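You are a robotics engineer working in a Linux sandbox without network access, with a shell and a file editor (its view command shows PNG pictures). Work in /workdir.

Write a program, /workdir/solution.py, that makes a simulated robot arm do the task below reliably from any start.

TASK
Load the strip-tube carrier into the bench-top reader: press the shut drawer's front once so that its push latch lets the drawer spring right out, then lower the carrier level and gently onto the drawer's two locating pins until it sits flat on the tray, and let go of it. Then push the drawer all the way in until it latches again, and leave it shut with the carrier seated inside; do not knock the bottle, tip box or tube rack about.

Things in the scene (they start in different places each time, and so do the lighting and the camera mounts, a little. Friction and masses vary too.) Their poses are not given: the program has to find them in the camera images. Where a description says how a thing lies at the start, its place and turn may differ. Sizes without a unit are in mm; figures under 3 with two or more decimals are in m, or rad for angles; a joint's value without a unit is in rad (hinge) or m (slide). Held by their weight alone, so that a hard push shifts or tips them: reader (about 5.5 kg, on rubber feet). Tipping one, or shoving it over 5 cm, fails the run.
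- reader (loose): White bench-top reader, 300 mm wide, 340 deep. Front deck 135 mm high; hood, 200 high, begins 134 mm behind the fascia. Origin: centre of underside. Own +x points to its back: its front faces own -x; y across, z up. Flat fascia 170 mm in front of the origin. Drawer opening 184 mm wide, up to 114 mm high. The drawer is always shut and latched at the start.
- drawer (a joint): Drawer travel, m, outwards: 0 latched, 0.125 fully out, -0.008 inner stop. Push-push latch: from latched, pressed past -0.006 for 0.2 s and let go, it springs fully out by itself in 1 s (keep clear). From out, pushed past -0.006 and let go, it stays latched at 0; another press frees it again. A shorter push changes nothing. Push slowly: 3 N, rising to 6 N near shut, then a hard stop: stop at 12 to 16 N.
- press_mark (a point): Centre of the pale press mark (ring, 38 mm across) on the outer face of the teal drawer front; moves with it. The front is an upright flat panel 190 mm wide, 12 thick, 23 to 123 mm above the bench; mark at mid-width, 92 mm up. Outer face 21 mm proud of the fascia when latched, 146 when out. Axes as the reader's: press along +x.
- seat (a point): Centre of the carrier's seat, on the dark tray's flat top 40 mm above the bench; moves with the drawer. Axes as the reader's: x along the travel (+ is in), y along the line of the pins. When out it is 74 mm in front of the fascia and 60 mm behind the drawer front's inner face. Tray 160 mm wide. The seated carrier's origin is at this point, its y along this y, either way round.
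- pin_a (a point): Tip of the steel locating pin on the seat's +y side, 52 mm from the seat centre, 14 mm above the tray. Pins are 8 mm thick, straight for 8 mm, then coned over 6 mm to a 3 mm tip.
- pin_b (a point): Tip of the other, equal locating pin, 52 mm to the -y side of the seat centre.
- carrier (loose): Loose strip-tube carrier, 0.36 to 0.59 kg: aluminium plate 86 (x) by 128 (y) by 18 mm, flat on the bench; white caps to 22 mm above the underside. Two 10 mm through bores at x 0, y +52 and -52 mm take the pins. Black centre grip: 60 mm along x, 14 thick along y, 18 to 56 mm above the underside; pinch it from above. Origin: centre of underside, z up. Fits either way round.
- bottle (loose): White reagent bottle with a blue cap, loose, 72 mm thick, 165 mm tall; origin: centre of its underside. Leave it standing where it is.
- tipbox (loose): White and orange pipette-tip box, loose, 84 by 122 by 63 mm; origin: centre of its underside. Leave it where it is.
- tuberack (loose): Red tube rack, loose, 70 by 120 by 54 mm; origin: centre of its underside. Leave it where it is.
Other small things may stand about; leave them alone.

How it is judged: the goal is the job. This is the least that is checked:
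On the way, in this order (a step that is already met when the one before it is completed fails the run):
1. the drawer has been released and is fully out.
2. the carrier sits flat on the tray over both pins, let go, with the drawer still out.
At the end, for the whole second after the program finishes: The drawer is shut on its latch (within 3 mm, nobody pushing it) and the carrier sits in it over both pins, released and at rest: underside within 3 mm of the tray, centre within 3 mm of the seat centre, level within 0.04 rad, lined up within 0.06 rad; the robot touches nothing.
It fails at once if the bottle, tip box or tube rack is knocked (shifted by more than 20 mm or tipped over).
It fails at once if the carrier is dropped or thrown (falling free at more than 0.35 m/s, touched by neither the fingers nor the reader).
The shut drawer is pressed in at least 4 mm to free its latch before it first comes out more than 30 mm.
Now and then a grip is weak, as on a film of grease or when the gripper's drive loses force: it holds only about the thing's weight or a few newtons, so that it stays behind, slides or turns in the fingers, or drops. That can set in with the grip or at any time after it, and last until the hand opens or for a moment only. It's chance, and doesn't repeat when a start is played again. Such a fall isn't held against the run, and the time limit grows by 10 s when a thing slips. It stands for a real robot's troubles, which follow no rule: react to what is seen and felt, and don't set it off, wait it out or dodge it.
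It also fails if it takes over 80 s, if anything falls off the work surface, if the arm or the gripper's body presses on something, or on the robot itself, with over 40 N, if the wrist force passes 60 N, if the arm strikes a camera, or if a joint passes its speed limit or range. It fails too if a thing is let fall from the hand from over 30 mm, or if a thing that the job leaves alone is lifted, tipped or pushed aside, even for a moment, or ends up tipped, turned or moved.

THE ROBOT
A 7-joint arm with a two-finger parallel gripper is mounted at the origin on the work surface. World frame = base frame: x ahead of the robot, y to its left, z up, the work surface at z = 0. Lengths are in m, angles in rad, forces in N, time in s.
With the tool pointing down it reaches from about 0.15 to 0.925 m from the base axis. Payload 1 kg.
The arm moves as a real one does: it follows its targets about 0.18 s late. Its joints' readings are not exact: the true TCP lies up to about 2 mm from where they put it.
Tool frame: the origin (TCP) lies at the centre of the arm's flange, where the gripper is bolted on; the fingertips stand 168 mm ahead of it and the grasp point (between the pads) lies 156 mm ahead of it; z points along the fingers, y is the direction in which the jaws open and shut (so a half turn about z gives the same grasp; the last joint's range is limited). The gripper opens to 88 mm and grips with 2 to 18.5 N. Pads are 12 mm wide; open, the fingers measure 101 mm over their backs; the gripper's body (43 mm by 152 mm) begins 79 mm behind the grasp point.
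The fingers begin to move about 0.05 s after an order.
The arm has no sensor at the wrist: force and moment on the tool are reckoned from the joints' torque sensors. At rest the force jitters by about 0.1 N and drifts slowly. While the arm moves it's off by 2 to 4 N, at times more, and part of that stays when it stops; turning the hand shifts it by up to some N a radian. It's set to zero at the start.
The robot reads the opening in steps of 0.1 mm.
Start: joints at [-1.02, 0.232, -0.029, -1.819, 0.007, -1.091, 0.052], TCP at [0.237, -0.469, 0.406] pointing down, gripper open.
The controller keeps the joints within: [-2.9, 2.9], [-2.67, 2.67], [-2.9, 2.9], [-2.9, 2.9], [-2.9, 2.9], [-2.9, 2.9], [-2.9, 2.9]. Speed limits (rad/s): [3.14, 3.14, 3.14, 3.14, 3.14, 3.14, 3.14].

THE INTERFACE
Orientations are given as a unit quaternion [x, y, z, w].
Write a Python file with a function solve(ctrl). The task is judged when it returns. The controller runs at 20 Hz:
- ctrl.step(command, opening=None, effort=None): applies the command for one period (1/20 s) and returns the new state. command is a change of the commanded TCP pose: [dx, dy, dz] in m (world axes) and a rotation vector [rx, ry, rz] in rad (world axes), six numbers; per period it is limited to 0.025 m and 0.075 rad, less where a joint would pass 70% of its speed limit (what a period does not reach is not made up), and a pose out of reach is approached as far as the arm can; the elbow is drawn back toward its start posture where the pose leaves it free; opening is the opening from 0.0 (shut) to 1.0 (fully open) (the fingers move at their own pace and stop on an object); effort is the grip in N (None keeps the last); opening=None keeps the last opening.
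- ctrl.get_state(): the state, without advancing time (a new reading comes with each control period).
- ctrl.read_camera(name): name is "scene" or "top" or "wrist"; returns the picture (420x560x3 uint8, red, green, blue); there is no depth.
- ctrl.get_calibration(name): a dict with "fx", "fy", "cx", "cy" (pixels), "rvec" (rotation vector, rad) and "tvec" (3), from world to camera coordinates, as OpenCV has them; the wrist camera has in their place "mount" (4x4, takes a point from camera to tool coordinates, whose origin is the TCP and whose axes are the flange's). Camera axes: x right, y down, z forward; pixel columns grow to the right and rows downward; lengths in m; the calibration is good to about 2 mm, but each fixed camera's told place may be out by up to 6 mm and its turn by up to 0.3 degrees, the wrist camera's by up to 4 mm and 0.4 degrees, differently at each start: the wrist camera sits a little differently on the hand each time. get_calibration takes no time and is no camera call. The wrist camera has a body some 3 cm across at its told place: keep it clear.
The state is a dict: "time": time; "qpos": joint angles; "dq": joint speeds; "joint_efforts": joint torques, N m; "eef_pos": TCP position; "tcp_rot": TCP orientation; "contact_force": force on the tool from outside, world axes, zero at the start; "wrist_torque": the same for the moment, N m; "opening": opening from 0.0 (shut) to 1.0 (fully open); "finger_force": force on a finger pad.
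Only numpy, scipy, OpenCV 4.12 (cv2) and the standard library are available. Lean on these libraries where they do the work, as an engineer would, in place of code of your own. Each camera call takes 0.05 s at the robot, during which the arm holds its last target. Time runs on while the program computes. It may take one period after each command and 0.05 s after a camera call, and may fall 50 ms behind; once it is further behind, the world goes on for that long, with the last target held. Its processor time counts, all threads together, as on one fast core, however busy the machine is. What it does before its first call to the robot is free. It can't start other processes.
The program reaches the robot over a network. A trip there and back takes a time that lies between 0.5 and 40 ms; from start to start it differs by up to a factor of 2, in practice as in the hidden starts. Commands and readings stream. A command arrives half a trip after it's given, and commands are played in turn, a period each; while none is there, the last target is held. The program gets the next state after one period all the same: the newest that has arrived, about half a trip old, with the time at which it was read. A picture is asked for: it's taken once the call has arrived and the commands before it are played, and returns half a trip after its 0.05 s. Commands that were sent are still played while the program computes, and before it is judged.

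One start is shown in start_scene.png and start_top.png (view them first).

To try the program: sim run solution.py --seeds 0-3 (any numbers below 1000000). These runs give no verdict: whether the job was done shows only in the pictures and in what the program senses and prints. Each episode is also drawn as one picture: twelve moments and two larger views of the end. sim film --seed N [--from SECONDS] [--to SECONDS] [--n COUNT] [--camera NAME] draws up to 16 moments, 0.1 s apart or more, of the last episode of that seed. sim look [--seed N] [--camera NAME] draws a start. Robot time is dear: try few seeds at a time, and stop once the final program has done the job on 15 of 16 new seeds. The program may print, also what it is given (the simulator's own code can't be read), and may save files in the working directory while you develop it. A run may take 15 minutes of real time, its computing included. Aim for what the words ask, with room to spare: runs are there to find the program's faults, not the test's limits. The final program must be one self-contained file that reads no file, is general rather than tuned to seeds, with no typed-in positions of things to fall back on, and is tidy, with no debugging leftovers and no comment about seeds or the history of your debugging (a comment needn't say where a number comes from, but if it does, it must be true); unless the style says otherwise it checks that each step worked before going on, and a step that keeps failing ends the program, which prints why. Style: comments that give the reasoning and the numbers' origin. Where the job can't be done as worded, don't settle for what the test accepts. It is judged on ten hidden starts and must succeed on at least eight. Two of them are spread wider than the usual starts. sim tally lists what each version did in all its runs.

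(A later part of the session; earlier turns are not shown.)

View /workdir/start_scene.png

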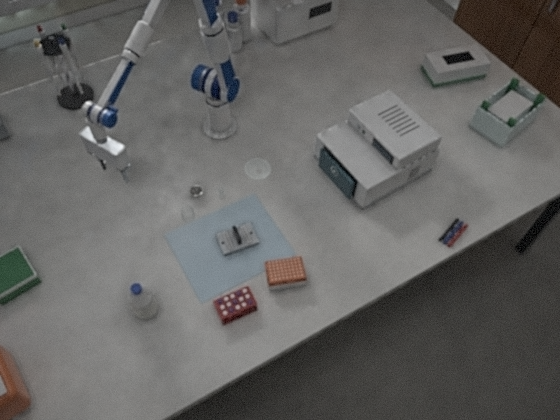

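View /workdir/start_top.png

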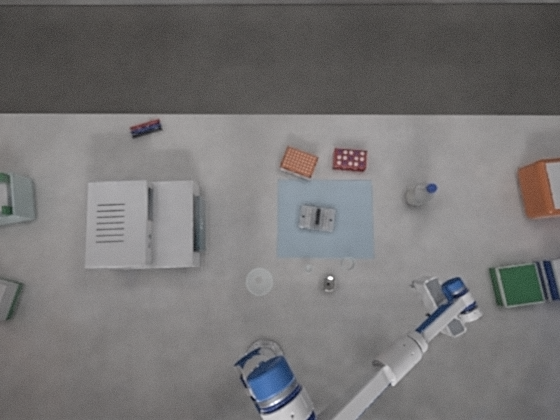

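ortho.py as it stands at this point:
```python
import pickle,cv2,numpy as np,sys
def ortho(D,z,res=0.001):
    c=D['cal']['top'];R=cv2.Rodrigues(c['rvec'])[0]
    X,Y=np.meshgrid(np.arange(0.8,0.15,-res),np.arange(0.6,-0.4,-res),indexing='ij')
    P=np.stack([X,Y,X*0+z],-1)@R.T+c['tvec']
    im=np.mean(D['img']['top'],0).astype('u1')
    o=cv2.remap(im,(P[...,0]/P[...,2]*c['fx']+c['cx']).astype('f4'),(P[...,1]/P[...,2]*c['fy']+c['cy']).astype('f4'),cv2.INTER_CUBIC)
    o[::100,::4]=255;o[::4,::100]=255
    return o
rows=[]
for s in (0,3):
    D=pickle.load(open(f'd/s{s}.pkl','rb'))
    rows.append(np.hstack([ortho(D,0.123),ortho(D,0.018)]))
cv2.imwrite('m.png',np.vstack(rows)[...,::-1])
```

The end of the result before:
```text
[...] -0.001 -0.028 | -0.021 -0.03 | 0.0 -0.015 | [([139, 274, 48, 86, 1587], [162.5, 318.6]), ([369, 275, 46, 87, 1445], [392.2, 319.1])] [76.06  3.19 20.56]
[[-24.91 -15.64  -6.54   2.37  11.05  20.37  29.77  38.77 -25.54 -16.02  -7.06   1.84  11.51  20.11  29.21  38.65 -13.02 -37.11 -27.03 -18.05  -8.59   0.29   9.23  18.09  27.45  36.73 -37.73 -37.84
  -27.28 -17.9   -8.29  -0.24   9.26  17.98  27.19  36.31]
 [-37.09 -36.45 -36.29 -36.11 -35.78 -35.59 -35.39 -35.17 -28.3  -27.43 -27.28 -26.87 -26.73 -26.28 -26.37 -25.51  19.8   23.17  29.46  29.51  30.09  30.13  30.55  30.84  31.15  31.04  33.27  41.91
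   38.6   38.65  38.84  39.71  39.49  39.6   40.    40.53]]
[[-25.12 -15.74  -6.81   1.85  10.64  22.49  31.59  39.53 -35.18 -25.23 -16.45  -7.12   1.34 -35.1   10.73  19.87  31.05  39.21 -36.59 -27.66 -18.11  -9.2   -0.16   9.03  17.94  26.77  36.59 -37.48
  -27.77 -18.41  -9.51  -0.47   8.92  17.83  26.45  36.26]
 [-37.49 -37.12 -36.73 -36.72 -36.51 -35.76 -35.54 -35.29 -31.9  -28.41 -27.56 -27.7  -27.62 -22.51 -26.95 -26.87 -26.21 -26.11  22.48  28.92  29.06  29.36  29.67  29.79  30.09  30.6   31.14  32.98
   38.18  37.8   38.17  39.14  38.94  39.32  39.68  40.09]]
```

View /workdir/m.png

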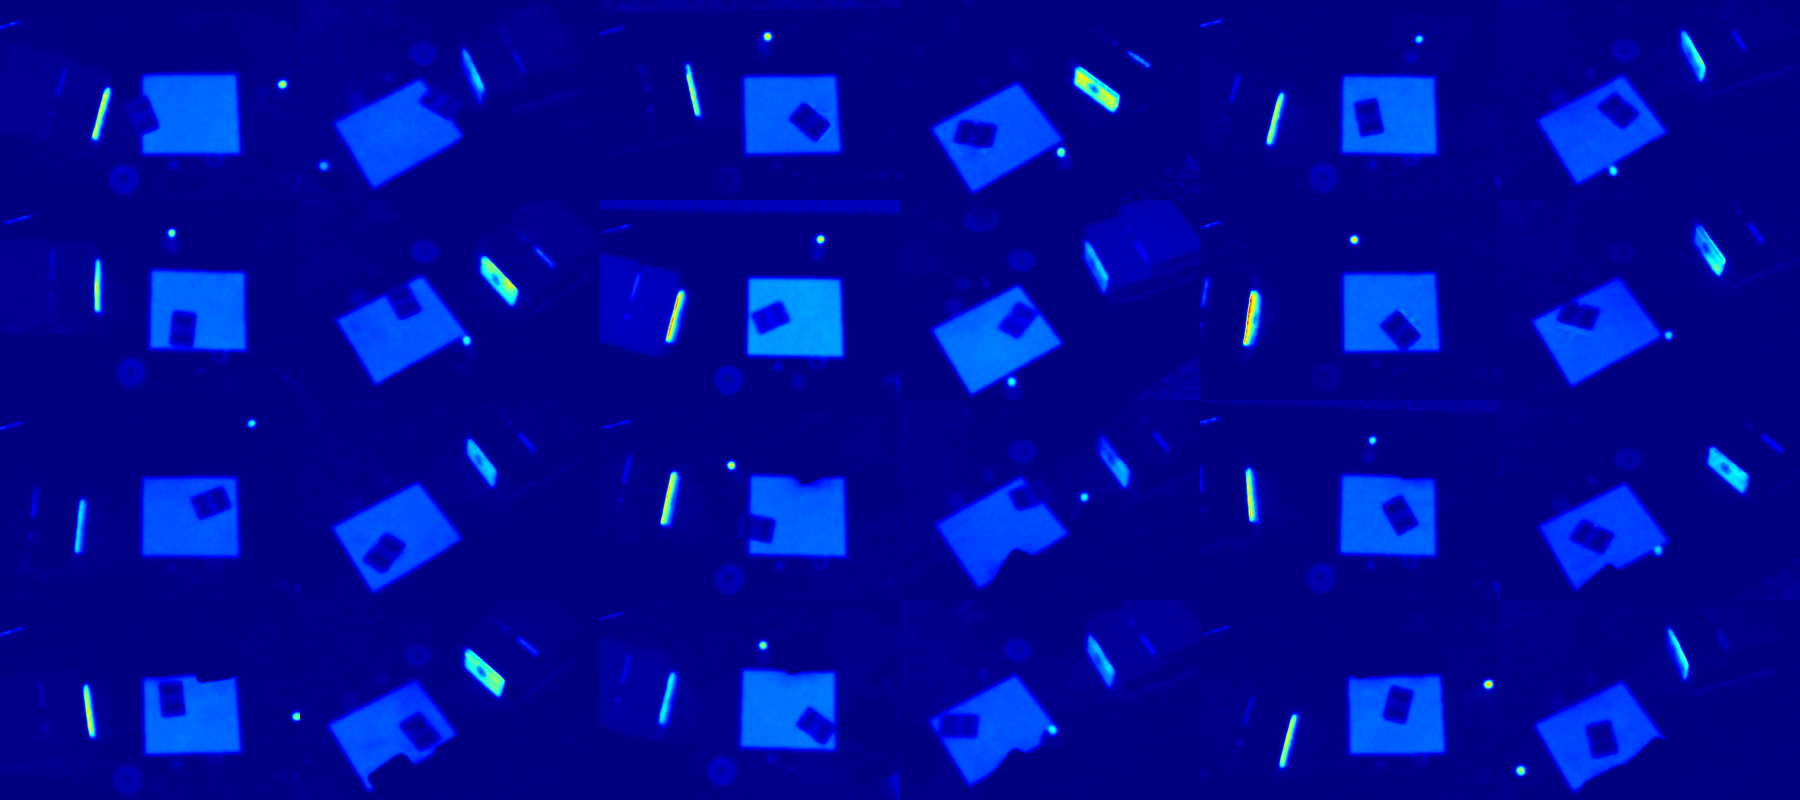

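```bash
cd /workdir; cat > solution.py <<'E'
"""Load the strip-tube carrier into the bench-top reader.

Plan
  1. The fixed cameras give rough poses; the wrist camera refines them.
  2. If the carrier lies where the drawer will spring out, it is moved aside.
  3. Press the drawer front to its stop, get clear, and see that it came out.
  4. Measure the pins, pick up the carrier, measure it in the hand, and lower it
     by feel. Pins and bores are measured by the same camera, from nearly the
     same range and hand orientation, so that calibration errors cancel.
     After a slip the carrier is found again and gripped afresh.
  5. Push the drawer to its stop, back off, and see that it stays shut.

Units are m, rad, N and s. Poses are 4x4 matrices from own to world axes. Sizes
come from the task description unless a comment says otherwise.
"""
from itertools import combinations, product

import cv2
import numpy as np
from scipy import ndimage
from scipy.optimize import least_squares
from scipy.spatial import cKDTree
from scipy.spatial.transform import Rotation

cv2.setNumThreads(1)  # Processor time is charged for all threads together.

# ---- Robot. The "hand" frame sits between the fingertips, with z up the
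# fingers and x towards the wrist camera, so that it is level when pointing down.
PERIOD = 0.05
FINGER_LENGTH = 0.168
TOOL_IN_HAND = np.array([[1, 0, 0, 0], [0, -1, 0, 0],
                         [0, 0, -1, FINGER_LENGTH], [0, 0, 0, 1.0]])
JAW_SPAN = 0.088
GRIP_FORCE = 18.5        # The most there is; the carrier weighs up to 5.8 N.
JAWS_READY = 0.036       # 11 mm of play on either side of the 14 mm grip.
COLLISION_FORCE = 28.0   # Above any intended contact, well below the 40 N limit.
TRAVEL_Z = 0.20          # Fingertips pass 35 mm above the 165 mm bottle.

# ---- Reader. The "front" frame has the reader's axes and lies on the bench
# under the middle of the latched drawer's outer face. Boxes are (low, high).
DRAWER_TRAVEL = 0.125
DRAWER_STOP = 0.008
PANEL = ((0.0, -0.095, 0.023), (0.012, 0.095, 0.123))
DECK = ((0.021, -0.150, 0.0), (0.361, 0.150, 0.135))
MARK_Z = 0.092
SEAT_OUT = (0.021 - 0.074, 0.0, 0.040)
PIN_HEIGHT = 0.014
PIN_SPACING = 0.104
PRESS_TILT = 0.26        # The hand leans back, so only the fingertips touch.
FINGER_HALF_WIDTH = 0.006

# ---- Carrier, in its own frame. The caps' grid (four rows of eight, 9 mm
# apart) was measured in wrist pictures.
PLATE = ((-0.043, -0.064, 0.0), (0.043, 0.064, 0.018))
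GRIP_THICKNESS = 0.014
GRIP_TOP = 0.056
BORES = np.array([[0, -PIN_SPACING / 2, 0.018], [0, PIN_SPACING / 2, 0.018]])
CAPS = np.array([[0.009 * (i - 3.5), y, 0.022]
                 for y in (-0.037, -0.028, 0.028, 0.037) for i in range(8)])
BOTTLE_RADIUS = 0.036


class Failure(Exception):
    """A step cannot be done; the message says why."""


class Slip(Exception):
    """The carrier is not held as it should be; a fresh grip may cure it."""


# =============================================================== geometry

def pose(position=(0, 0, 0), yaw=0.0, pitch=0.0, roll=0.0):
    T = np.eye(4)
    T[:3, :3] = Rotation.from_euler("ZYX", [yaw, pitch, roll]).as_matrix()
    T[:3, 3] = position
    return T


def apply(T, points):
    return np.asarray(points) @ T[:3, :3].T + T[:3, 3]


def relative(frame, T):
    return np.linalg.inv(frame) @ T


def at_height(T, z):
    moved = T.copy()
    moved[2, 3] = z
    return moved


def yaw_of(T):
    return np.arctan2(-T[0, 1], T[1, 1])


def tilt_of(T):
    return np.arccos(np.clip(T[2, 2], -1, 1))


def wrap(angle, period=2 * np.pi):
    return (angle + period / 2) % period - period / 2


def wrist_turn(T):
    """The hand's yaw from radially outward: in size about the last joint's angle."""
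    return wrap(yaw_of(T) - np.arctan2(T[1, 3], T[0, 3]))


def facing(T, reference):
    """The carrier is the same after a half turn: take the pose nearer the reference."""
    return T if T[:3, 0] @ reference[:3, 0] >= 0 else T @ pose(yaw=np.pi)


def box_points(box, count=2):
    """A lattice that fills a box; with count 2, its corners."""
    return np.array(list(product(*np.linspace(*box, count).T)))


def box_distance(points, box):
    return np.linalg.norm(points - np.clip(points, *box), axis=-1).min()


# ================================================================= vision

class View:
    """A picture, with the camera's pose at the time it was taken."""

    def __init__(self, image, calibration, camera):
        # Logarithms make contrasts independent of the exposure; the offset
        # keeps the noise in black areas from blowing up.
        self.image = image.astype(np.float32) + 8
        self.gray = np.log(cv2.cvtColor(self.image, cv2.COLOR_RGB2GRAY))
        self.focal = np.array([calibration["fx"], calibration["fy"]])
        self.centre = np.array([calibration["cx"], calibration["cy"]])
        self.axes, self.origin = camera[:3, :3], camera[:3, 3]

    def project(self, points):
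        local = (points - self.origin) @ self.axes
        return local[..., :2] / local[..., 2:] * self.focal + self.centre

    def pixels_per_metre(self, point):
        return self.focal[0] / ((point - self.origin) @ self.axes[:, 2])

    def rays(self, pixels):
        """Lines of sight, scaled so that each drops by one metre."""
        xy = (np.asarray(pixels, float) - self.centre) / self.focal
        rays = xy @ self.axes[:, :2].T + self.axes[:, 2]
        return rays / -rays[..., 2:]

    def on_plane(self, pixels, z):
        return self.origin + self.rays(pixels) * (self.origin[2] - z)

    def rod(self, pixels, length, rise=0.0):
        """Two seen points in space, given their distance and height difference."""
        a, b = self.rays(pixels)
        spread, lean = b - a, rise * b
        # |depth * spread - lean| = length is a quadratic in the first one's depth.
        p = spread @ lean / (spread @ spread)
        depth = p + np.sqrt(max(p * p + (length ** 2 - lean @ lean) / (spread @ spread), 0))
        return self.origin + np.array([depth * a, (depth - rise) * b])

    def colour(self):
        """log(green/red) and log(blue/green): near zero on grey, in any shade."""
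        red, green, blue = cv2.split(np.log(cv2.GaussianBlur(self.image, (0, 0), 1.0)))
        return green - red, blue - green


def sample(image, pixels):
    return ndimage.map_coordinates(image, [pixels[..., 1], pixels[..., 0]],
                                   order=1, mode="nearest")


def disc(diameter):
    return cv2.getStructuringElement(cv2.MORPH_ELLIPSE, (int(diameter) | 1,) * 2)


def regions(mask, min_area):
    """The (column, row) pixels of each connected patch of a mask, largest first."""
    _, labels, stats, _ = cv2.connectedComponentsWithStats(mask.astype(np.uint8))
    found = [np.argwhere(labels[y:y + h, x:x + w] == label)[:, ::-1] + (x, y)
             for label, (x, y, w, h, area) in enumerate(stats) if label and area >= min_area]
    return sorted(found, key=len, reverse=True)


def spot_response(gray, sigma):
    """Difference of Gaussians: peaks on bright spots some 3 sigma across."""
    return cv2.GaussianBlur(gray, (0, 0), sigma) - cv2.GaussianBlur(gray, (0, 0), 1.6 * sigma)


def peaks(response, floor):
    """Local maxima above a floor, strongest first, refined by a parabola."""
    top = (response == cv2.dilate(response, disc(5))) & (response > floor)
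    v, u = np.array(np.nonzero(top[1:-1, 1:-1])) + 1
    mid = response[v, u]
    before = np.c_[response[v, u - 1], response[v - 1, u]]
    after = np.c_[response[v, u + 1], response[v + 1, u]]
    shift = 0.5 * (after - before) / (2 * mid[:, None] - before - after + 1e-9)
    return (np.c_[u, v] + shift)[np.argsort(-mid)]


def frame_on_rod(ends):
    """The frame midway between two points, with y along them and x level."""
    y = (ends[1] - ends[0]) / np.linalg.norm(ends[1] - ends[0])
    return pose(ends.mean(axis=0), np.arctan2(-y[0], y[1]), roll=np.arcsin(y[2]))


def teal_map(view):
    """Tealness in a fixed camera. The top-hat drops wide areas such as the blue
    mat; the blue/green window drops things that are plain blue or green."""
    green_red, blue_green = view.colour()
    narrow = cv2.morphologyEx(green_red, cv2.MORPH_TOPHAT, np.ones((25, 25), np.uint8))
    return narrow * ((blue_green > -0.06) & (blue_green < 0.2))


def rough_fronts(top, scene):
    """Teal strips as long as the drawer front, as front frames, likeliest first."""
    views = [(view, teal_map(view)) for view in (top, scene)]
    across = np.linspace(-0.07, 0.07, 15)
    found = []
    for pixels in regions(views[0][1] > 0.08, 60):
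        # From above, the strip is mostly the top edge and upper part of the panel.
        outline = top.on_plane(pixels, 0.10)[:, :2].astype(np.float32)
        centre, sides, degrees = cv2.minAreaRect(outline)
        misfit = abs(max(sides) - 0.19)
        if misfit > 0.05 or min(sides) > 0.08 or not 0.25 < np.hypot(*centre) < 0.88:
            continue
        front = pose((*centre, 0), np.radians(degrees + (90 if sides[0] > sides[1] else 0)))
        # Which side is the reader on? It hides the panel's lower half from a
        # camera behind it. Each camera votes by how squarely it would see the face.
        vote = 0.0
        for view, teal in views:
            low = sample(teal, view.project(apply(front, [[0, y, 0.06] for y in across])))
            towards = view.origin - front[:3, 3]
            seen = 1 if np.median(low) > 0.04 else -1
            vote -= seen * (front[:3, 0] @ towards) / np.linalg.norm(towards)
        found.append((misfit, front if vote > 0 else front @ pose(yaw=np.pi)))
    return [front for _, front in sorted(found, key=lambda item: item[0])]


def rough_carriers(top):
    """Dark bars on a pale, colourless plate, as carrier poses, likeliest first."""
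    bar = [[x, 0, GRIP_TOP] for x in np.linspace(-0.024, 0.024, 9)]
    model = np.vstack([bar, BORES, CAPS, BORES + (0.025, 0, 0), BORES - (0.025, 0, 0)])
    shade = np.ones(len(model))
    shade[:len(bar)], shade[len(bar):len(bar) + 2] = 0.0, 0.4
    yaws = np.arange(0, np.pi, np.pi / 30)
    turned = np.array([apply(pose(yaw=yaw), model) for yaw in yaws])
    shifts = np.array([(x, y, 0) for x, y in product(np.linspace(-0.012, 0.012, 9), repeat=2)])
    gray = cv2.GaussianBlur(top.gray, (0, 0), 0.7)
    colourful = np.hypot(*top.colour())
    found = []
    for pixels in regions(cv2.morphologyEx(gray, cv2.MORPH_BLACKHAT, disc(13)) > 0.45, 25):
        centre = top.on_plane(pixels.mean(axis=0), GRIP_TOP) * (1, 1, 0)
        if len(pixels) > 400 or not 0.2 < np.linalg.norm(centre) < 0.88:
            continue
        spots = top.project(centre + turned[:, None] + shifts[None, :, None])
        seen = sample(gray, spots)
        match = ((seen - seen.mean(-1, keepdims=True)) @ (shade - shade.mean())
                 / (len(shade) * shade.std() * seen.std(-1)))
        i, j = np.unravel_index(match.argmax(), match.shape)
        score = match[i, j] - sample(colourful, spots[i, j]).mean()
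        found.append((score, pose(centre + shifts[j], yaws[i])))
    return [T for score, T in sorted(found, key=lambda item: -item[0]) if score > 0.6]


def find_bottles(top):
    """Where blue caps stand (n x 2): the bottle is the one thing tall enough to
    meet the hand's body, its camera or the carried plate."""
    caps = []
    for pixels in regions(top.colour()[1] > 0.35, 25):
        outline = top.on_plane(pixels, 0.16)[:, :2].astype(np.float32)
        centre, sides, _ = cv2.minAreaRect(outline)
        if min(sides) > 0.018 and max(sides) < 0.06:
            caps.append(centre)
    return np.reshape(caps, (-1, 2))


def free_radius(top, carrier, places):
    """How much empty bench surrounds each place. Any sharp change of colour or
    brightness counts as a thing, bar those of the carrier, which is to be moved."""
    def steepness(channel):
        return ndimage.gaussian_gradient_magnitude(channel, 1.5)

    things = (steepness(top.gray) > 0.025) | (steepness(top.colour()[0]) > 0.012)
    things = things.astype(np.uint8)
    own = top.project(apply(carrier, box_points(PLATE) * (1.6, 1.4, 1)))
    cv2.fillConvexPoly(things, cv2.convexHull(own.astype(np.int32)), 0)
    outlines = top.on_plane(np.vstack(regions(things, 12)), 0.0)
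    return cKDTree(outlines[:, :2]).query(places[:, :2])[0]


def fit_panel(view, guess):
    """Fit the drawer front to its teal silhouette in a wrist picture; None if it
    does not fit. Only the convex outline counts, so the fingers may cross it."""
    green_red, blue_green = view.colour()
    # In wrist pictures log(green/red) is about 0.1 on the mat and 0.25 on the panel.
    teal = ((green_red > 0.17) & (blue_green > -0.06) & (blue_green < 0.2)).astype(np.uint8)
    pieces = regions(cv2.morphologyEx(teal, cv2.MORPH_OPEN, disc(7)), 600)
    if not pieces:
        return None
    angles = np.arange(24) * np.pi / 12
    directions = np.array([np.cos(angles), np.sin(angles)])
    outline = cv2.convexHull(np.vstack(pieces).astype(np.int32))[:, 0]
    extent = (outline @ directions).max(axis=0)
    corners = box_points(PANEL)

    def placed(x):
        return guess @ pose((x[0], x[1], 0), x[2])

    def misfit(x):
        return (view.project(apply(placed(x), corners)) @ directions).max(axis=0) - extent - x[3]

    # x[3] takes up the even margin that blur and rounded corners leave.
    fit = least_squares(misfit, np.zeros(4), loss="soft_l1", x_scale=[1e-3, 1e-3, 1e-2, 1])
    if np.median(np.abs(fit.fun)) > 4 or abs(fit.x[3]) > 8:
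        return None
    return placed(fit.x)


def fit_seat(view, guess):
    """The seat's pose from the two bright pin tips near the guess, or None."""
    tips = apply(guess, BORES * (1, 1, 0) + (0, 0, PIN_HEIGHT))
    scale = view.pixels_per_metre(tips[0])
    response = spot_response(np.exp(view.gray), 0.001 * scale)  # The tips are 3 mm across.
    spots = peaks(response, 3.0)
    near = [spots[np.linalg.norm(spots - pixel, axis=1) < 0.012 * scale][:3]
            for pixel in view.project(tips)]
    for pair in sorted(product(*near), key=lambda pair: -sample(response, np.array(pair)).sum()):
        seat = frame_on_rod(view.rod(pair, PIN_SPACING)) @ pose((0, 0, -PIN_HEIGHT))
        error = relative(guess, seat)
        if abs(error[2, 3]) < 0.006 and abs(yaw_of(error)) < 0.05:
            return seat
    return None


def fit_carrier(view, guess, reach):
    """The carrier's full pose in a wrist picture, within reach of a guessed
    position, or None. Each pair of dark spots is tried as the bores, at a range
    of tilts; the grid of caps tells the right try and then refines it."""
    centre = apply(guess, BORES.mean(axis=0))
    scale = view.pixels_per_metre(centre)
    bright = spot_response(view.gray, 0.0019 * scale)
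    # The opening wipes out a pin's bright tip inside a bore.
    dark = -spot_response(cv2.morphologyEx(view.gray, cv2.MORPH_OPEN, disc(0.005 * scale)),
                          0.003 * scale)
    caps, holes = peaks(bright, 0.012), peaks(dark, 0.025)
    holes = holes[np.linalg.norm(holes - view.project(centre), axis=1) < (reach + 0.06) * scale]
    # A bore is paler all round, which a dark edge or corner is not.
    angles = np.arange(12) * np.pi / 6
    rim = holes[:, None] + 0.0075 * scale * np.c_[np.cos(angles), np.sin(angles)]
    holes = holes[np.argsort(sample(dark, rim).max(axis=1) - sample(dark, holes))[:12]]
    if len(caps) < 20:
        return None

    pitched = [pose(pitch=pitch) @ pose(-BORES.mean(axis=0))
               for pitch in np.linspace(-0.6, 0.6, 17)]
    grids = np.array([apply(T, [CAPS, CAPS + (0.0045, 0, 0)]) for T in pitched])
    contrast = np.clip(bright, -0.04, 0.04)  # No single glint may carry the score.
    tries = []
    for pair in combinations(holes, 2):
        if not 0.7 < np.linalg.norm(pair[0] - pair[1]) / (PIN_SPACING * scale) < 1.4:
            continue
        for rise in np.linspace(-0.06, 0.06, 13):
            frame = frame_on_rod(view.rod(pair, PIN_SPACING, rise))
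            on, between = sample(contrast, view.project(apply(frame, grids))).mean(axis=-1).T
            score = 2 * on - between
            tries.append((score.max(), frame @ pitched[score.argmax()], pair))
    for _, carrier, pair in sorted(tries, key=lambda item: -item[0])[:4]:
        carrier = refine_carrier(view, carrier, pair, caps)
        if carrier is not None:
            return carrier
    return None


def refine_carrier(view, carrier, bores, caps):
    """Match the model's caps to seen ones and solve for the pose; None unless
    at least 20 of the 32 agree to a millimetre."""
    tree = cKDTree(caps)
    scale = view.pixels_per_metre(carrier[:3, 3])
    for gate in (0.003, 0.0015):
        gap, nearest = tree.query(view.project(apply(carrier, CAPS)))
        matched = gap < gate * scale
        if matched.sum() < 12:
            return None
        # The bores count four times over: they are what must meet the pins.
        model = np.vstack([CAPS[matched]] + [BORES] * 4)
        seen = np.vstack([caps[nearest[matched]]] + [bores] * 4)

        def misfit(x):
            return (view.project(apply(carrier @ pose(x[:3], *x[3:]), model)) - seen).ravel()

        x = least_squares(misfit, np.zeros(6), method="lm").x
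        carrier = carrier @ pose(x[:3], *x[3:])
    gap, _ = tree.query(view.project(apply(carrier, CAPS)))
    return carrier if (gap < 0.001 * scale).sum() >= 20 else None


# ================================================================== robot

class Robot:
    """Smooth, force-guarded moves of the hand frame, and calibrated pictures."""

    def __init__(self, ctrl):
        self.ctrl = ctrl
        self.state = ctrl.get_state()
        self.target = self.hand
        self.mount = TOOL_IN_HAND @ np.array(ctrl.get_calibration("wrist")["mount"])

    @property
    def hand(self):
        tool = pose(self.state["eef_pos"])
        tool[:3, :3] = Rotation.from_quat(self.state["tcp_rot"]).as_matrix()
        return tool @ np.linalg.inv(TOOL_IN_HAND)

    @property
    def force(self):
        return np.array(self.state["contact_force"])

    @property
    def gap(self):
        return self.state["opening"] * JAW_SPAN

    def step(self, target, **gripper):
        old, new = self.target @ TOOL_IN_HAND, target @ TOOL_IN_HAND
        turn = Rotation.from_matrix(new[:3, :3] @ old[:3, :3].T).as_rotvec()
        self.state = self.ctrl.step(np.r_[new[:3, 3] - old[:3, 3], turn], **gripper)
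        self.target = target

    def wait(self, seconds=0.35):
        """Hold still; by default for twice the arm's 0.18 s lag."""
        for _ in range(round(seconds / PERIOD)):
            self.step(self.target)

    def jaws(self, gap):
        self.step(self.target, opening=gap / JAW_SPAN, effort=GRIP_FORCE)

    def move(self, goal, speed=0.35, until=None):
        """Go straight to the goal on a cosine profile that peaks at the given
        speed. Returns False if until() stopped it on the way."""
        def coordinates(T):
            # Yaw is counted from radially outward, so a turn never crosses the
            # gap in the last joint's range.
            yaw, pitch, roll = Rotation.from_matrix(T[:3, :3]).as_euler("ZYX")
            radial = np.arctan2(T[1, 3], T[0, 3])
            return np.r_[T[:3, 3], radial + wrap(yaw - radial), pitch, roll]

        start = coordinates(self.target)
        change = coordinates(goal) - start
        # 1.2 rad/s keeps below the controller's 0.075 rad per period.
        seconds = np.pi / 2 * max(np.linalg.norm(change[:3]) / speed,
                                  np.linalg.norm(change[3:]) / 1.2, 0.15)
        for phase in np.linspace(0, np.pi, int(seconds / PERIOD) + 2)[1:]:
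            x = start + change * (1 - np.cos(phase)) / 2
            self.step(pose(x[:3], *x[3:]))
            if np.linalg.norm(self.force) > COLLISION_FORCE:
                self.step(self.hand)
                raise Failure("the hand ran into something")
            if until and until():
                return False
        return True

    def travel(self, goal):
        """Up, across above everything on the bench, and down to the goal."""
        if np.linalg.norm(goal[:2, 3] - self.target[:2, 3]) > 0.03:
            if self.target[2, 3] < TRAVEL_Z - 0.001:
                self.move(at_height(self.target, TRAVEL_Z))
            if goal[2, 3] < TRAVEL_Z - 0.001:
                self.move(at_height(goal, TRAVEL_Z))
        self.move(goal)

    def push(self, direction, distance, speed, limit, zero):
        """Creep along a direction until it is opposed by the limit force (True)
        or the distance is used up (False). zero is the reading out of contact."""
        for _ in range(round(distance / (speed * PERIOD))):
            self.step(pose(direction * speed * PERIOD) @ self.target)
            if (zero - self.force) @ direction > limit:
                return True
        return False

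    def look(self):
        """A wrist picture, taken once the arm has come to rest."""
        self.wait()
        image = self.ctrl.read_camera("wrist")
        self.state = self.ctrl.get_state()
        return View(image, self.ctrl.get_calibration("wrist"), self.hand @ self.mount)

    def overview(self, name):
        """A fixed camera's picture; three are averaged against the noise."""
        calibration = self.ctrl.get_calibration(name)
        world = pose(np.ravel(calibration["tvec"]))
        world[:3, :3] = Rotation.from_rotvec(np.ravel(calibration["rvec"])).as_matrix()
        image = np.mean([self.ctrl.read_camera(name) for _ in range(3)], axis=0)
        return View(image, calibration, np.linalg.inv(world))

    def calibrate_mount(self):
        """Correct the wrist camera's told place (out by up to 4 mm) by the tips
        of the open, black pads, so that grips land on the carrier's middle.
        If they are not seen clearly the told place is kept: it is good enough to grip."""
        view = self.look()
        # The corner that shows is some 3.5 mm off the pad's middle (from pictures).
        corners = apply(self.hand, [[0.0035, side * self.gap / 2, 0] for side in (-1, 1)])
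        black = (view.gray < np.median(view.gray) - 0.8).astype(np.uint8)
        pads = regions(cv2.morphologyEx(black, cv2.MORPH_CLOSE, disc(5)), 600)
        if not pads:
            return
        pads, seen = np.vstack(pads), []
        for pixel in view.project(corners):
            tip = pads[np.abs(pads - pixel).max(axis=1) < 25]
            if len(tip) < 40:
                return
            inner = tip[:, 0].max() + 0.5 if pixel[0] < view.centre[0] else tip[:, 0].min() - 0.5
            seen.append((inner, tip[:, 1].min() - 0.5))
        error = (corners - view.rod(seen, self.gap)).mean(axis=0) @ self.hand[:3, :3]
        if np.linalg.norm(error) < 0.007:
            self.mount = pose(error) @ self.mount


# ==================================================================== job

class Job:
    def __init__(self, ctrl):
        self.robot = Robot(ctrl)
        self.home = self.robot.target
        self.top = self.robot.overview("top")
        self.scene = self.robot.overview("scene")
        self.bottles = find_bottles(self.top)
        self.front = None     # The latched drawer's front frame.
        self.seat = None      # The seat, with the drawer out.
        self.carrier = None   # Where the carrier was last known to be.
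        self.held = None      # The carrier in the hand frame, while it is gripped.

    def run(self):
        self.robot.calibrate_mount()
        self.robot.jaws(JAWS_READY)
        self.find_carrier(self.top)
        self.find_front()
        if self.drawer_clearance(self.carrier) < 0.012:
            self.clear_the_way()
        self.open_drawer()
        self.find_seat()
        self.load_carrier()
        self.shut_drawer()

    def say(self, text):
        print(f"{self.robot.state['time']:5.1f} s  {text}")

    # ---- clearances

    def bottle_clearance(self, points):
        """Least distance, seen from above, from the points to a bottle's side."""
        offsets = np.atleast_2d(points)[:, None, :2] - self.bottles
        return np.linalg.norm(offsets, axis=-1).min(initial=np.inf) - BOTTLE_RADIUS

    def drawer_clearance(self, carrier):
        """Room between the drawer's path and the carrier, widened to the 152 mm
        of the hand's body, which comes down as low as the panel to grip it."""
        footprint = box_points(((-0.043, -0.076, 0), (0.043, 0.076, 0)), 8)
        path = ((-DRAWER_TRAVEL, PANEL[0][1], -1), PANEL[1])
        return box_distance(apply(relative(self.front, carrier), footprint), path)

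    def hand_over(self, carrier):
        """Of the two ways round to grip, the one that keeps the last joint in
        range and the wrist camera off the bottle, and then needs less turning."""
        def cost(T):
            camera_room = self.bottle_clearance(apply(T, self.mount[:3, 3]))
            return (abs(wrist_turn(T)) > 2.6, camera_room < 0.03,
                    abs(wrist_turn(T) - wrist_turn(self.robot.target)))

        return min((carrier, carrier @ pose(yaw=np.pi)), key=cost)

    def grasp_pose(self):
        """The deepest grip at which the hand's body clears the reader. At best
        the fingertips stop 7 mm above the plate and the pads hold 31 mm of grip."""
        body = box_points(((-0.022, -0.076, 0.091), (0.022, 0.076, 0.12)), 9)
        panel = np.array(PANEL) - (0 if self.seat is None else DRAWER_TRAVEL, 0, 0)
        for height in (0.025, 0.032, 0.038, 0.044):
            grasp = self.hand_over(self.carrier) @ pose((0, 0, height))
            points = apply(relative(self.front, grasp), body)
            if min(box_distance(points, panel), box_distance(points, DECK)) > 0.005:
                return grasp
        raise Failure("the carrier lies too close to the reader to be gripped")

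    # ---- finding things

    def look_at_carrier(self, guess, height, reach):
        """Look from a height above a guessed pose; True if the carrier is there."""
        level = self.hand_over(pose(guess[:3, 3], yaw_of(guess)))
        self.robot.travel(level @ pose((0, 0, height)))
        found = fit_carrier(self.robot.look(), guess, reach)
        if found is not None:
            self.carrier = found
        return found is not None

    def find_carrier(self, top):
        for guess in rough_carriers(top)[:3]:
            if any(self.look_at_carrier(guess, height, 0.04) for height in (TRAVEL_Z, 0.14)):
                return
        raise Failure("the carrier is not to be seen standing upright")

    def find_carrier_again(self):
        """A close look where it should be; failing that a wider one, and then
        the top camera with the arm out of its way."""
        if self.look_at_carrier(self.carrier, 0.11, 0.06):
            return
        if not self.look_at_carrier(self.carrier, TRAVEL_Z, 0.15):
            self.robot.travel(self.home)
            self.robot.wait()
            self.find_carrier(self.robot.overview("top"))
        self.look_at_carrier(self.carrier, 0.11, 0.03)

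    def look_at_panel(self, front, travel):
        """The panel's pose, seen from above and in front of where it should be."""
        panel = front @ pose((-travel, 0, 0))
        self.robot.travel(panel @ pose((-0.02, 0, TRAVEL_Z), np.pi))
        return fit_panel(self.robot.look(), panel)

    def find_front(self):
        self.robot.jaws(0.0)
        for front in rough_fronts(self.top, self.scene)[:3]:
            # The second look is from squarely in front, like all later ones.
            for _ in range(2):
                front = None if front is None else self.look_at_panel(front, 0.0)
            if front is not None:
                self.front = front
                return
        raise Failure("the drawer's teal front was not found")

    def drawer_travel(self, expected):
        """How far out the drawer is, by eye."""
        for travel in (expected, DRAWER_TRAVEL - expected, expected):
            panel = self.look_at_panel(self.front, travel)
            if panel is not None:
                return -relative(self.front, panel)[0, 3]
        raise Failure("the drawer's front is no longer to be seen")

    def find_seat(self):
        """Measure the pins with the hand turned as it will be to lower the carrier."""
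        guess = self.front @ pose(SEAT_OUT, np.pi)
        for height in (0.05, 0.07, 0.09):
            self.robot.travel(guess @ pose((0, 0, height)))
            self.seat = fit_seat(self.robot.look(), guess)
            if self.seat is not None:
                return
        raise Failure("the locating pins were not found")

    # ---- the drawer

    def press_pose(self, x, y=0.0, z=MARK_Z):
        """The hand with its shut fingertips against a panel whose face is at x."""
        return self.front @ pose((x - FINGER_HALF_WIDTH, y, z), np.pi, PRESS_TILT)

    def press_to_stop(self, travel):
        """Push the drawer from the given travel to its inner stop, and hold it there."""
        robot, inward = self.robot, self.front[:3, 0]
        start = -travel - 0.012
        # Press on the mark, unless the bottle stands where the fingers come down.
        side = max((0.0, -0.035, 0.035, -0.07, 0.07), key=lambda y: min(
            0.03, self.bottle_clearance(apply(self.front, (start - 0.02, y, 0)))))
        robot.jaws(0.0)
        robot.travel(self.press_pose(start, side, TRAVEL_Z))
        robot.move(self.press_pose(start, side), 0.2)
        robot.wait()
        zero = robot.force
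        # 40 mm/s up to 12 mm before the latched position, then 12 mm/s: at that
        # pace the force was seen to overshoot by 1 N, so 12.5 N ends within 12 to 16.
        jammed = robot.push(inward, travel, 0.04, 12.5, zero)
        # The arm gives some 0.7 mm per N, so its target must pass well beyond the stop.
        stopped = jammed or robot.push(inward, 0.012 + DRAWER_STOP + 0.02, 0.012, 12.5, zero)
        robot.wait(0.3)  # The latch needs 0.2 s.
        short = DRAWER_STOP - FINGER_HALF_WIDTH - relative(self.front, robot.hand)[0, 3]
        if not stopped or short > 0.007:
            self.say("the drawer's inner stop was not felt where it should be")
        # Back and up, some three times as fast as the drawer springs out; its
        # panel then passes under the fingers.
        robot.move(self.press_pose(-0.11, side, 0.16), 0.42)

    def open_drawer(self):
        for _ in range(3):
            self.press_to_stop(0.0)
            travel = self.drawer_travel(DRAWER_TRAVEL)
            if 0.01 < travel < DRAWER_TRAVEL - 0.005:  # It may still be on its way.
                self.robot.wait(1.0)
                travel = self.drawer_travel(DRAWER_TRAVEL)
            self.say(f"pressed: the drawer is {travel * 1000:.1f} mm out")
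            if travel > DRAWER_TRAVEL - 0.005:
                return
            if travel > 0.01:
                raise Failure("the drawer sticks part of the way out")
        raise Failure("the latch does not let the drawer go")

    def shut_drawer(self):
        travel = DRAWER_TRAVEL
        for _ in range(3):
            self.press_to_stop(travel)
            travel = self.drawer_travel(0.0)
            self.say(f"pushed in: the drawer is {travel * 1000:.1f} mm out")
            if abs(travel) < 0.004:  # Unlatched, it would be far out by now.
                return
        raise Failure("the drawer does not stay latched")

    # ---- the carrier

    def grip_failing(self):
        """The jaws have shut on nothing, or their drive has lost its force."""
        return (abs(self.robot.gap - GRIP_THICKNESS) > 0.004
                or self.robot.state["finger_force"] < GRIP_FORCE / 2)

    def measure_held(self):
        """Update the carrier's pose in the hand; returns how far a corner has moved."""
        view = self.robot.look()
        hand = self.robot.hand
        seen = fit_carrier(view, hand @ self.held, 0.02)
        if seen is None or self.robot.gap < GRIP_THICKNESS - 0.004:
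            raise Slip("the carrier is not where it should be in the hand")
        before, self.held = self.held, relative(hand, facing(seen, hand))
        corners = box_points(PLATE)
        return np.linalg.norm(apply(self.held, corners) - apply(before, corners), axis=1).max()

    def carry(self, carrier, speed):
        """Take the held carrier to a pose, watching the grip on the way."""
        if not self.robot.move(carrier @ np.linalg.inv(self.held), speed, self.grip_failing):
            raise Slip("the grip gave way")

    def pick(self):
        robot, grasp = self.robot, self.grasp_pose()
        robot.travel(grasp @ pose((0, 0, 0.06)))
        robot.move(grasp, 0.12)
        robot.wait(0.2)
        robot.jaws(0.0)
        robot.wait(0.2)
        self.held = relative(grasp, self.carrier)
        self.measure_held()

    def lift(self, z):
        """Lift in two stages. The first is low enough that a poor grip shows
        while a fall can still do no harm."""
        start = self.robot.target @ self.held
        for goal, speed in ((at_height(start, start[2, 3] + 0.015), 0.06),
                            (pose((*start[:2, 3], z), yaw_of(start)), 0.2)):
            self.carry(goal, speed)
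            if self.measure_held() > 0.004:
                raise Slip("the carrier moved in the fingers")

    def lower_onto(self, place, hover):
        """Line the carrier up at a height above a place, then lower it by feel.
        Returns how far above the place it came to rest."""
        robot = self.robot
        above = place @ pose((0, 0, hover))
        # Straight above its place, going on down is the best answer to a weak grip too.
        robot.move(above @ np.linalg.inv(self.held), 0.15)
        for _ in range(3):
            self.measure_held()
            # Correct for the carrier's place in the hand and for the arm's sag.
            carrier = robot.hand @ self.held
            error = relative(above, carrier)
            if np.linalg.norm(error[:2, 3]) < 0.0006 and abs(yaw_of(error)) < 0.008:
                break
            robot.move(above @ np.linalg.inv(carrier) @ robot.target, 0.05)
        robot.wait(0.1)
        # 8 N is the carrier's whole weight and a little more.
        drop = relative(place, robot.hand @ self.held)[2, 3]
        robot.push(np.array([0, 0, -1.0]), drop + 0.004, 0.016, 8.0, robot.force)
        robot.wait(0.2)
        return relative(place, robot.hand @ self.held)[2, 3]

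    def let_go(self):
        """Open the jaws and draw the fingers back clear of the grip."""
        robot = self.robot
        self.carrier = robot.hand @ self.held
        robot.jaws(JAWS_READY)
        robot.wait(0.35)
        robot.move(robot.target @ pose((0, 0, 0.045)), 0.15)

    def abandon_grip(self, source, place):
        """After a slip: if the carrier is still in the fingers, set it down at the
        nearer end of its way; if it has fallen, expect it under the hand."""
        robot = self.robot

        def fallen():
            return robot.gap < GRIP_THICKNESS - 0.004

        here = robot.target @ self.held
        end = min((source, place), key=lambda T: np.linalg.norm(T[:2, 3] - here[:2, 3]))
        goal = facing(end, here) @ np.linalg.inv(self.held)
        # It can have slid down by the 31 mm of grip that the pads cover.
        slow_from = min(robot.target[2, 3], goal[2, 3] + 0.035)
        if (not fallen() and robot.move(at_height(goal, robot.target[2, 3]), 0.2, fallen)
                and robot.move(at_height(goal, slow_from), 0.2, fallen)):
            robot.push(np.array([0, 0, -1.0]), slow_from - goal[2, 3], 0.04, 9.0, robot.force)
            robot.wait(0.2)
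            self.let_go()
        else:
            self.carrier = pose((*robot.hand[:2, 3], SEAT_OUT[2]), yaw_of(robot.hand))
            robot.move(at_height(robot.target, max(robot.target[2, 3], 0.15)))
            robot.jaws(JAWS_READY)

    def transfer(self, place, hover, z):
        """One try at taking the carrier to a place, with its underside at height z
        on the way. The caller looks at where it ended up."""
        source = self.carrier
        way = np.linspace(source[:3, 3], place[:3, 3], 30)
        if self.bottle_clearance(way) < 0.10:  # The plate's corners reach out 77 mm.
            z = 0.185
        try:
            self.pick()
            self.lift(max(z, source[2, 3] + 0.03))
            self.carry(at_height(place, z), 0.25)
            self.measure_held()
            # The cones catch errors up to 3.5 mm. Should the plate stop on the
            # pins' tips all the same, lift it and try 3 mm to each side.
            for x, y in ((0, 0), (0.003, 0), (-0.003, 0), (0, 0.003), (0, -0.003)):
                if self.lower_onto(place @ pose((x, y, 0)), hover) < 0.004:
                    break
                if self.measure_held() > 0.004:  # It slid: grip afresh.
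                    break
                self.say("the carrier stopped high; trying beside")
                self.robot.move(pose((0, 0, 0.008)) @ self.robot.target, 0.05)
            else:
                raise Slip("the carrier does not go down")
            self.let_go()
        except Slip as slip:
            self.say(f"slip: {slip}")
            self.abandon_grip(source, place)

    def parking_place(self):
        """The nearest patch of empty bench that is well clear of the drawer's path."""
        steps = np.arange(-0.26, 0.261, 0.02)
        places = np.array([(x, y, 0) for x, y in product(steps, steps)]) + self.carrier[:3, 3]
        # The plate and the hand's body reach out 80 mm; beyond 115 mm of room,
        # only the length of the way counts.
        room = free_radius(self.top, self.carrier, places)
        way = np.linalg.norm(places - self.carrier[:3, 3], axis=1)
        for i in np.argsort(0.1 * way - np.minimum(room, 0.115)):
            place = pose(places[i], yaw_of(self.front) + np.pi)
            if (room[i] > 0.085 and 0.3 < np.linalg.norm(places[i]) < 0.75
                    and self.bottle_clearance(places[i]) > 0.11
                    and relative(self.front, place)[0, 3] < -0.1
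                    and self.drawer_clearance(place) > 0.035):
                return place
        raise Failure("the carrier blocks the drawer and there is no room to move it to")

    def clear_the_way(self):
        self.say("the carrier lies in the drawer's way; moving it aside")
        place = self.parking_place()
        self.robot.jaws(JAWS_READY)
        self.find_carrier_again()
        for _ in range(3):
            self.transfer(place, 0.008, 0.08)  # Above the 63 mm tip box.
            self.find_carrier_again()
            if self.drawer_clearance(self.carrier) >= 0.012:
                return
        raise Failure("the carrier could not be moved out of the drawer's way")

    def load_carrier(self):
        self.robot.jaws(JAWS_READY)
        self.find_carrier_again()
        for _ in range(4):
            # It crosses 22 mm above the panel and is lined up 6 mm above the pins.
            self.transfer(self.seat, PIN_HEIGHT + 0.006, PANEL[1][2] + 0.022)
            self.find_carrier_again()
            error = relative(self.seat, facing(self.carrier, self.seat))
            off, high = np.linalg.norm(error[:2, 3]), error[2, 3]
            self.say(f"carrier: {off * 1000:.1f} mm off the seat, {high * 1000:.1f} mm high, "
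                     f"tilted {tilt_of(error):.3f}, turned {yaw_of(error):.3f}")
            # Left on just one pin's tip it would be 7 mm high and tilted 0.12 rad.
            if (off < 0.003 and abs(high) < 0.0035 and tilt_of(error) < 0.07
                    and abs(yaw_of(error)) < 0.05):
                return
        raise Failure("the carrier could not be seated on the pins")


def solve(ctrl):
    job = Job(ctrl)
    try:
        job.run()
        job.say("done: the carrier is seated and the drawer is latched")
    except Failure as failure:
        job.say(f"stopped: {failure}")
E
cat > rec.py <<'E'

# ---- development recorder
import pickle as _pk, time as _tm
_L={'calls':[],'steps':[]}
def _wrap(name):
    f=globals()[name]
    def g(view,*a):
        t=_tm.process_time();r=f(view,*a);t=_tm.process_time()-t
        cam=np.eye(4);cam[:3,:3]=view.axes;cam[:3,3]=view.origin
        _L['calls'].append(dict(name=name,img=(view.image-8).astype('u1'),cam=cam,args=a,res=r,t=_L['steps'][-1][0]['time'],hand=_J[0].robot.hand,cpu=t));return r
    globals()[name]=g
for _n in('fit_panel','fit_seat','fit_carrier'):_wrap(_n)
_st=Robot.step
def _step(self,target,**k):
    _st(self,target,**k);_L['steps'].append((self.state,target,self.hand))
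Robot.step=_step
_J=[];_run=Job.run
def _r(self): _J.append(self);_run(self)
Job.run=_r
_solve=solve
def solve(ctrl):
    _L['calls'].clear();_L['steps'].clear();_J.clear()
    try:_solve(ctrl)
    finally:
        j=_J[0];_L.update(cal={n:ctrl.get_calibration(n) for n in('scene','top','wrist')},front=j.front,seat=j.seat,mount=j.robot.mount,top=(j.top.image-8),scene=j.scene.image-8,bottles=j.bottles)
        f='/workdir/d/r_%.5f.pkl'%_L['cal']['top']['tvec'][0];_pk.dump(_L,open(f,'wb'));print('FILE',f)
E
cat > go.sh <<'E'
cat solution.py rec.py $2 > dev.py; sim run dev.py --seeds $1 > o.txt; grep -v FILE o.txt
python3 - <<'P'
import re,os
for s,f in re.findall(r'seed (\d+): .*?FILE (\S+)',open('o.txt').read(),re.S): os.rename(f,f'd/run{s}.pkl')
P
E
cat > t1.py <<'E'
from solution import *
import pickle,time
np.set_printoptions(precision=4,suppress=True,linewidth=200)
def fv(im,c):
    w=pose(c['tvec']);w[:3,:3]=Rotation.from_rotvec(c['rvec']).as_matrix();return View(im,c,np.linalg.inv(w))
def d(T): return None if T is None else np.r_[T[:3,3],Rotation.from_matrix(T[:3,:3]).as_euler('ZYX')]
if __name__=='__main__':
  ims=[]
  for s in range(12):
    D=pickle.load(open(f'd/s{s}.pkl','rb'));top,sc=[fv(np.mean(D['img'][n],0),D['cal'][n]) for n in('top','scene')]
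    t=time.time();F=rough_fronts(top,sc);C=rough_carriers(top);B=find_bottles(top)
    j=Job.__new__(Job);j.top=top;j.front=F[0];j.carrier=C[0];j.bottles=B
    try:P=j.parking_place()
    except Failure:P=C[0];print('nopark')
    class Ct:
        get_state=lambda _:D['state'];get_calibration=lambda _,n:D['cal'][n];read_camera=lambda _,n:D['img'][n][0];step=lambda *a,**k:D['state']
    r=Robot(Ct());m=r.mount.copy();r.calibrate_mount()
    print(s,len(F),d(F[0])[[0,1,3]],len(C),d(C[0])[[0,1,3]],B.ravel(),'clr %.3f'%j.drawer_clearance(C[0]),'%.2f'%(time.time()-t),(r.mount-m)[:3,3]*1e3)
    im=(top.image-8).astype('u1')
    for T,b,c in((F[0],DECK,(255,0,0)),(C[0],PLATE,(0,255,0)),(P,PLATE,(255,255,0))):
        cv2.polylines(im,[cv2.convexHull(top.project(apply(T,box_points(b))).round().astype('i4'))],True,c)
    ims.append(im[90:330,60:460])
  cv2.imwrite('m.png',np.vstack([np.hstack(ims[r*4:r*4+4]) for r in range(3)])[...,::-1])
  D=pickle.load(open('d/p1.pkl','rb'));c=D['cal']['wrist']
  F=pose((.572,.134,0),np.radians(92.6))
  for n,im,s,*_ in D['shots']:
    T=pose(s['eef_pos']);T[:3,:3]=Rotation.from_quat(s['tcp_rot']).as_matrix();v=View(im,c,T@c['mount']);t=time.time()
    if n[0] in 'cgl':r=fit_carrier(v,pose((.434,-.17,0)),.04)
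    elif n=='s100':r=fit_seat(v,F@pose(SEAT_OUT,np.pi))
    else:r=fit_panel(v,F@pose((-.125*(n=='s200'),0,0)))
    print(n,d(r),'%.3f'%(time.time()-t))
E
python3 t1.py
```

View /workdir/m.png

```text
0 2 [0.502  0.0973 1.3206] 7 [ 0.5025 -0.0424  1.885 ] [ 0.5858 -0.5032] clr 0.000 0.18 [ 0.9018  2.024  -1.8716]
1 2 [0.5838 0.1482 1.7966] 7 [ 0.4712 -0.2736  2.4086] [ 0.2703 -0.6111] clr 0.196 0.13 [-0.0137 -1.7639 -1.603 ]
2 1 [0.4811 0.1905 1.3773] 7 [ 0.5002 -0.1388  1.7802] [-0.0925 -0.0108] clr 0.131 0.11 [2.1051 1.3199 0.5257]
3 2 [0.5758 0.1428 1.6125] 7 [ 0.4343 -0.1673  1.4661] [ 0.265  -0.6277] clr 0.143 0.14 [-1.3008  0.8539 -2.1144]
4 2 [0.4871 0.2086 1.359 ] 7 [ 0.4967 -0.1291  0.4189] [ 0.2682 -0.6123] clr 0.116 0.13 [-1.8968  1.0153  2.6239]
5 2 [0.4796 0.2696 1.4603] 9 [ 0.436  -0.2496  2.3038] [ 0.2666 -0.6283  0.7351 -0.0816] clr 0.310 0.15 [-4.0361  2.0371  1.4183]
6 1 [0.4577 0.1678 1.5138] 7 [ 0.5555 -0.2964  0.4189] [] clr 0.248 0.17 [-1.0009  2.0572 -3.0812]
7 1 [0.5429 0.2321 1.4396] 7 [ 0.4566 -0.0697  2.9322] [0.6477 0.0202] clr 0.106 0.15 [-0.9175  0.1295 -1.3305]
8 2 [0.5561 0.2684 1.7249] 7 [ 0.5078 -0.2629  2.0944] [ 0.258  -0.6338] clr 0.325 0.14 [-0.2373 -0.3261 -1.5234]
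nopark
9 1 [0.5228 0.1522 1.7039] 8 [0.6002 0.339  0.2094] [ 0.278 -0.619] clr 0.084 0.15 [-1.5186  2.2858 -2.0396]
10 1 [0.5256 0.2174 1.3822] 5 [ 0.447  -0.3224  2.5133] [ 0.2574 -0.6171] clr 0.333 0.10 [ 0.7152 -1.6029  0.9231]
nopark
11 2 [0.4013 0.1665 1.3353] 7 [0.4997 0.328  2.9322] [ 0.5806 -0.5127] clr 0.091 0.14 [2.6989 2.2501 2.2308]
c200 [ 0.4342 -0.165   0.0038  1.4708 -0.0236 -0.043 ] 0.045
c80 [ 0.4331 -0.1659  0.0031  1.4677  0.0178 -0.016 ] 0.067
f170 None 0.012
fpre None 0.010
pressed [0.5745 0.1478 0.     1.5815 0.     0.    ] 0.010
s200 [0.581  0.0082 0.     1.6209 0.     0.    ] 0.010
s100 [ 0.5764  0.0801  0.0415 -1.526   0.      0.    ] 0.004
c30 None 0.047
grip [ 0.4335 -0.1659  0.0029  1.4672  0.0093 -0.0055] 0.033
lift [ 0.4332 -0.1662  0.0229  1.4677  0.0129 -0.0023] 0.040
```

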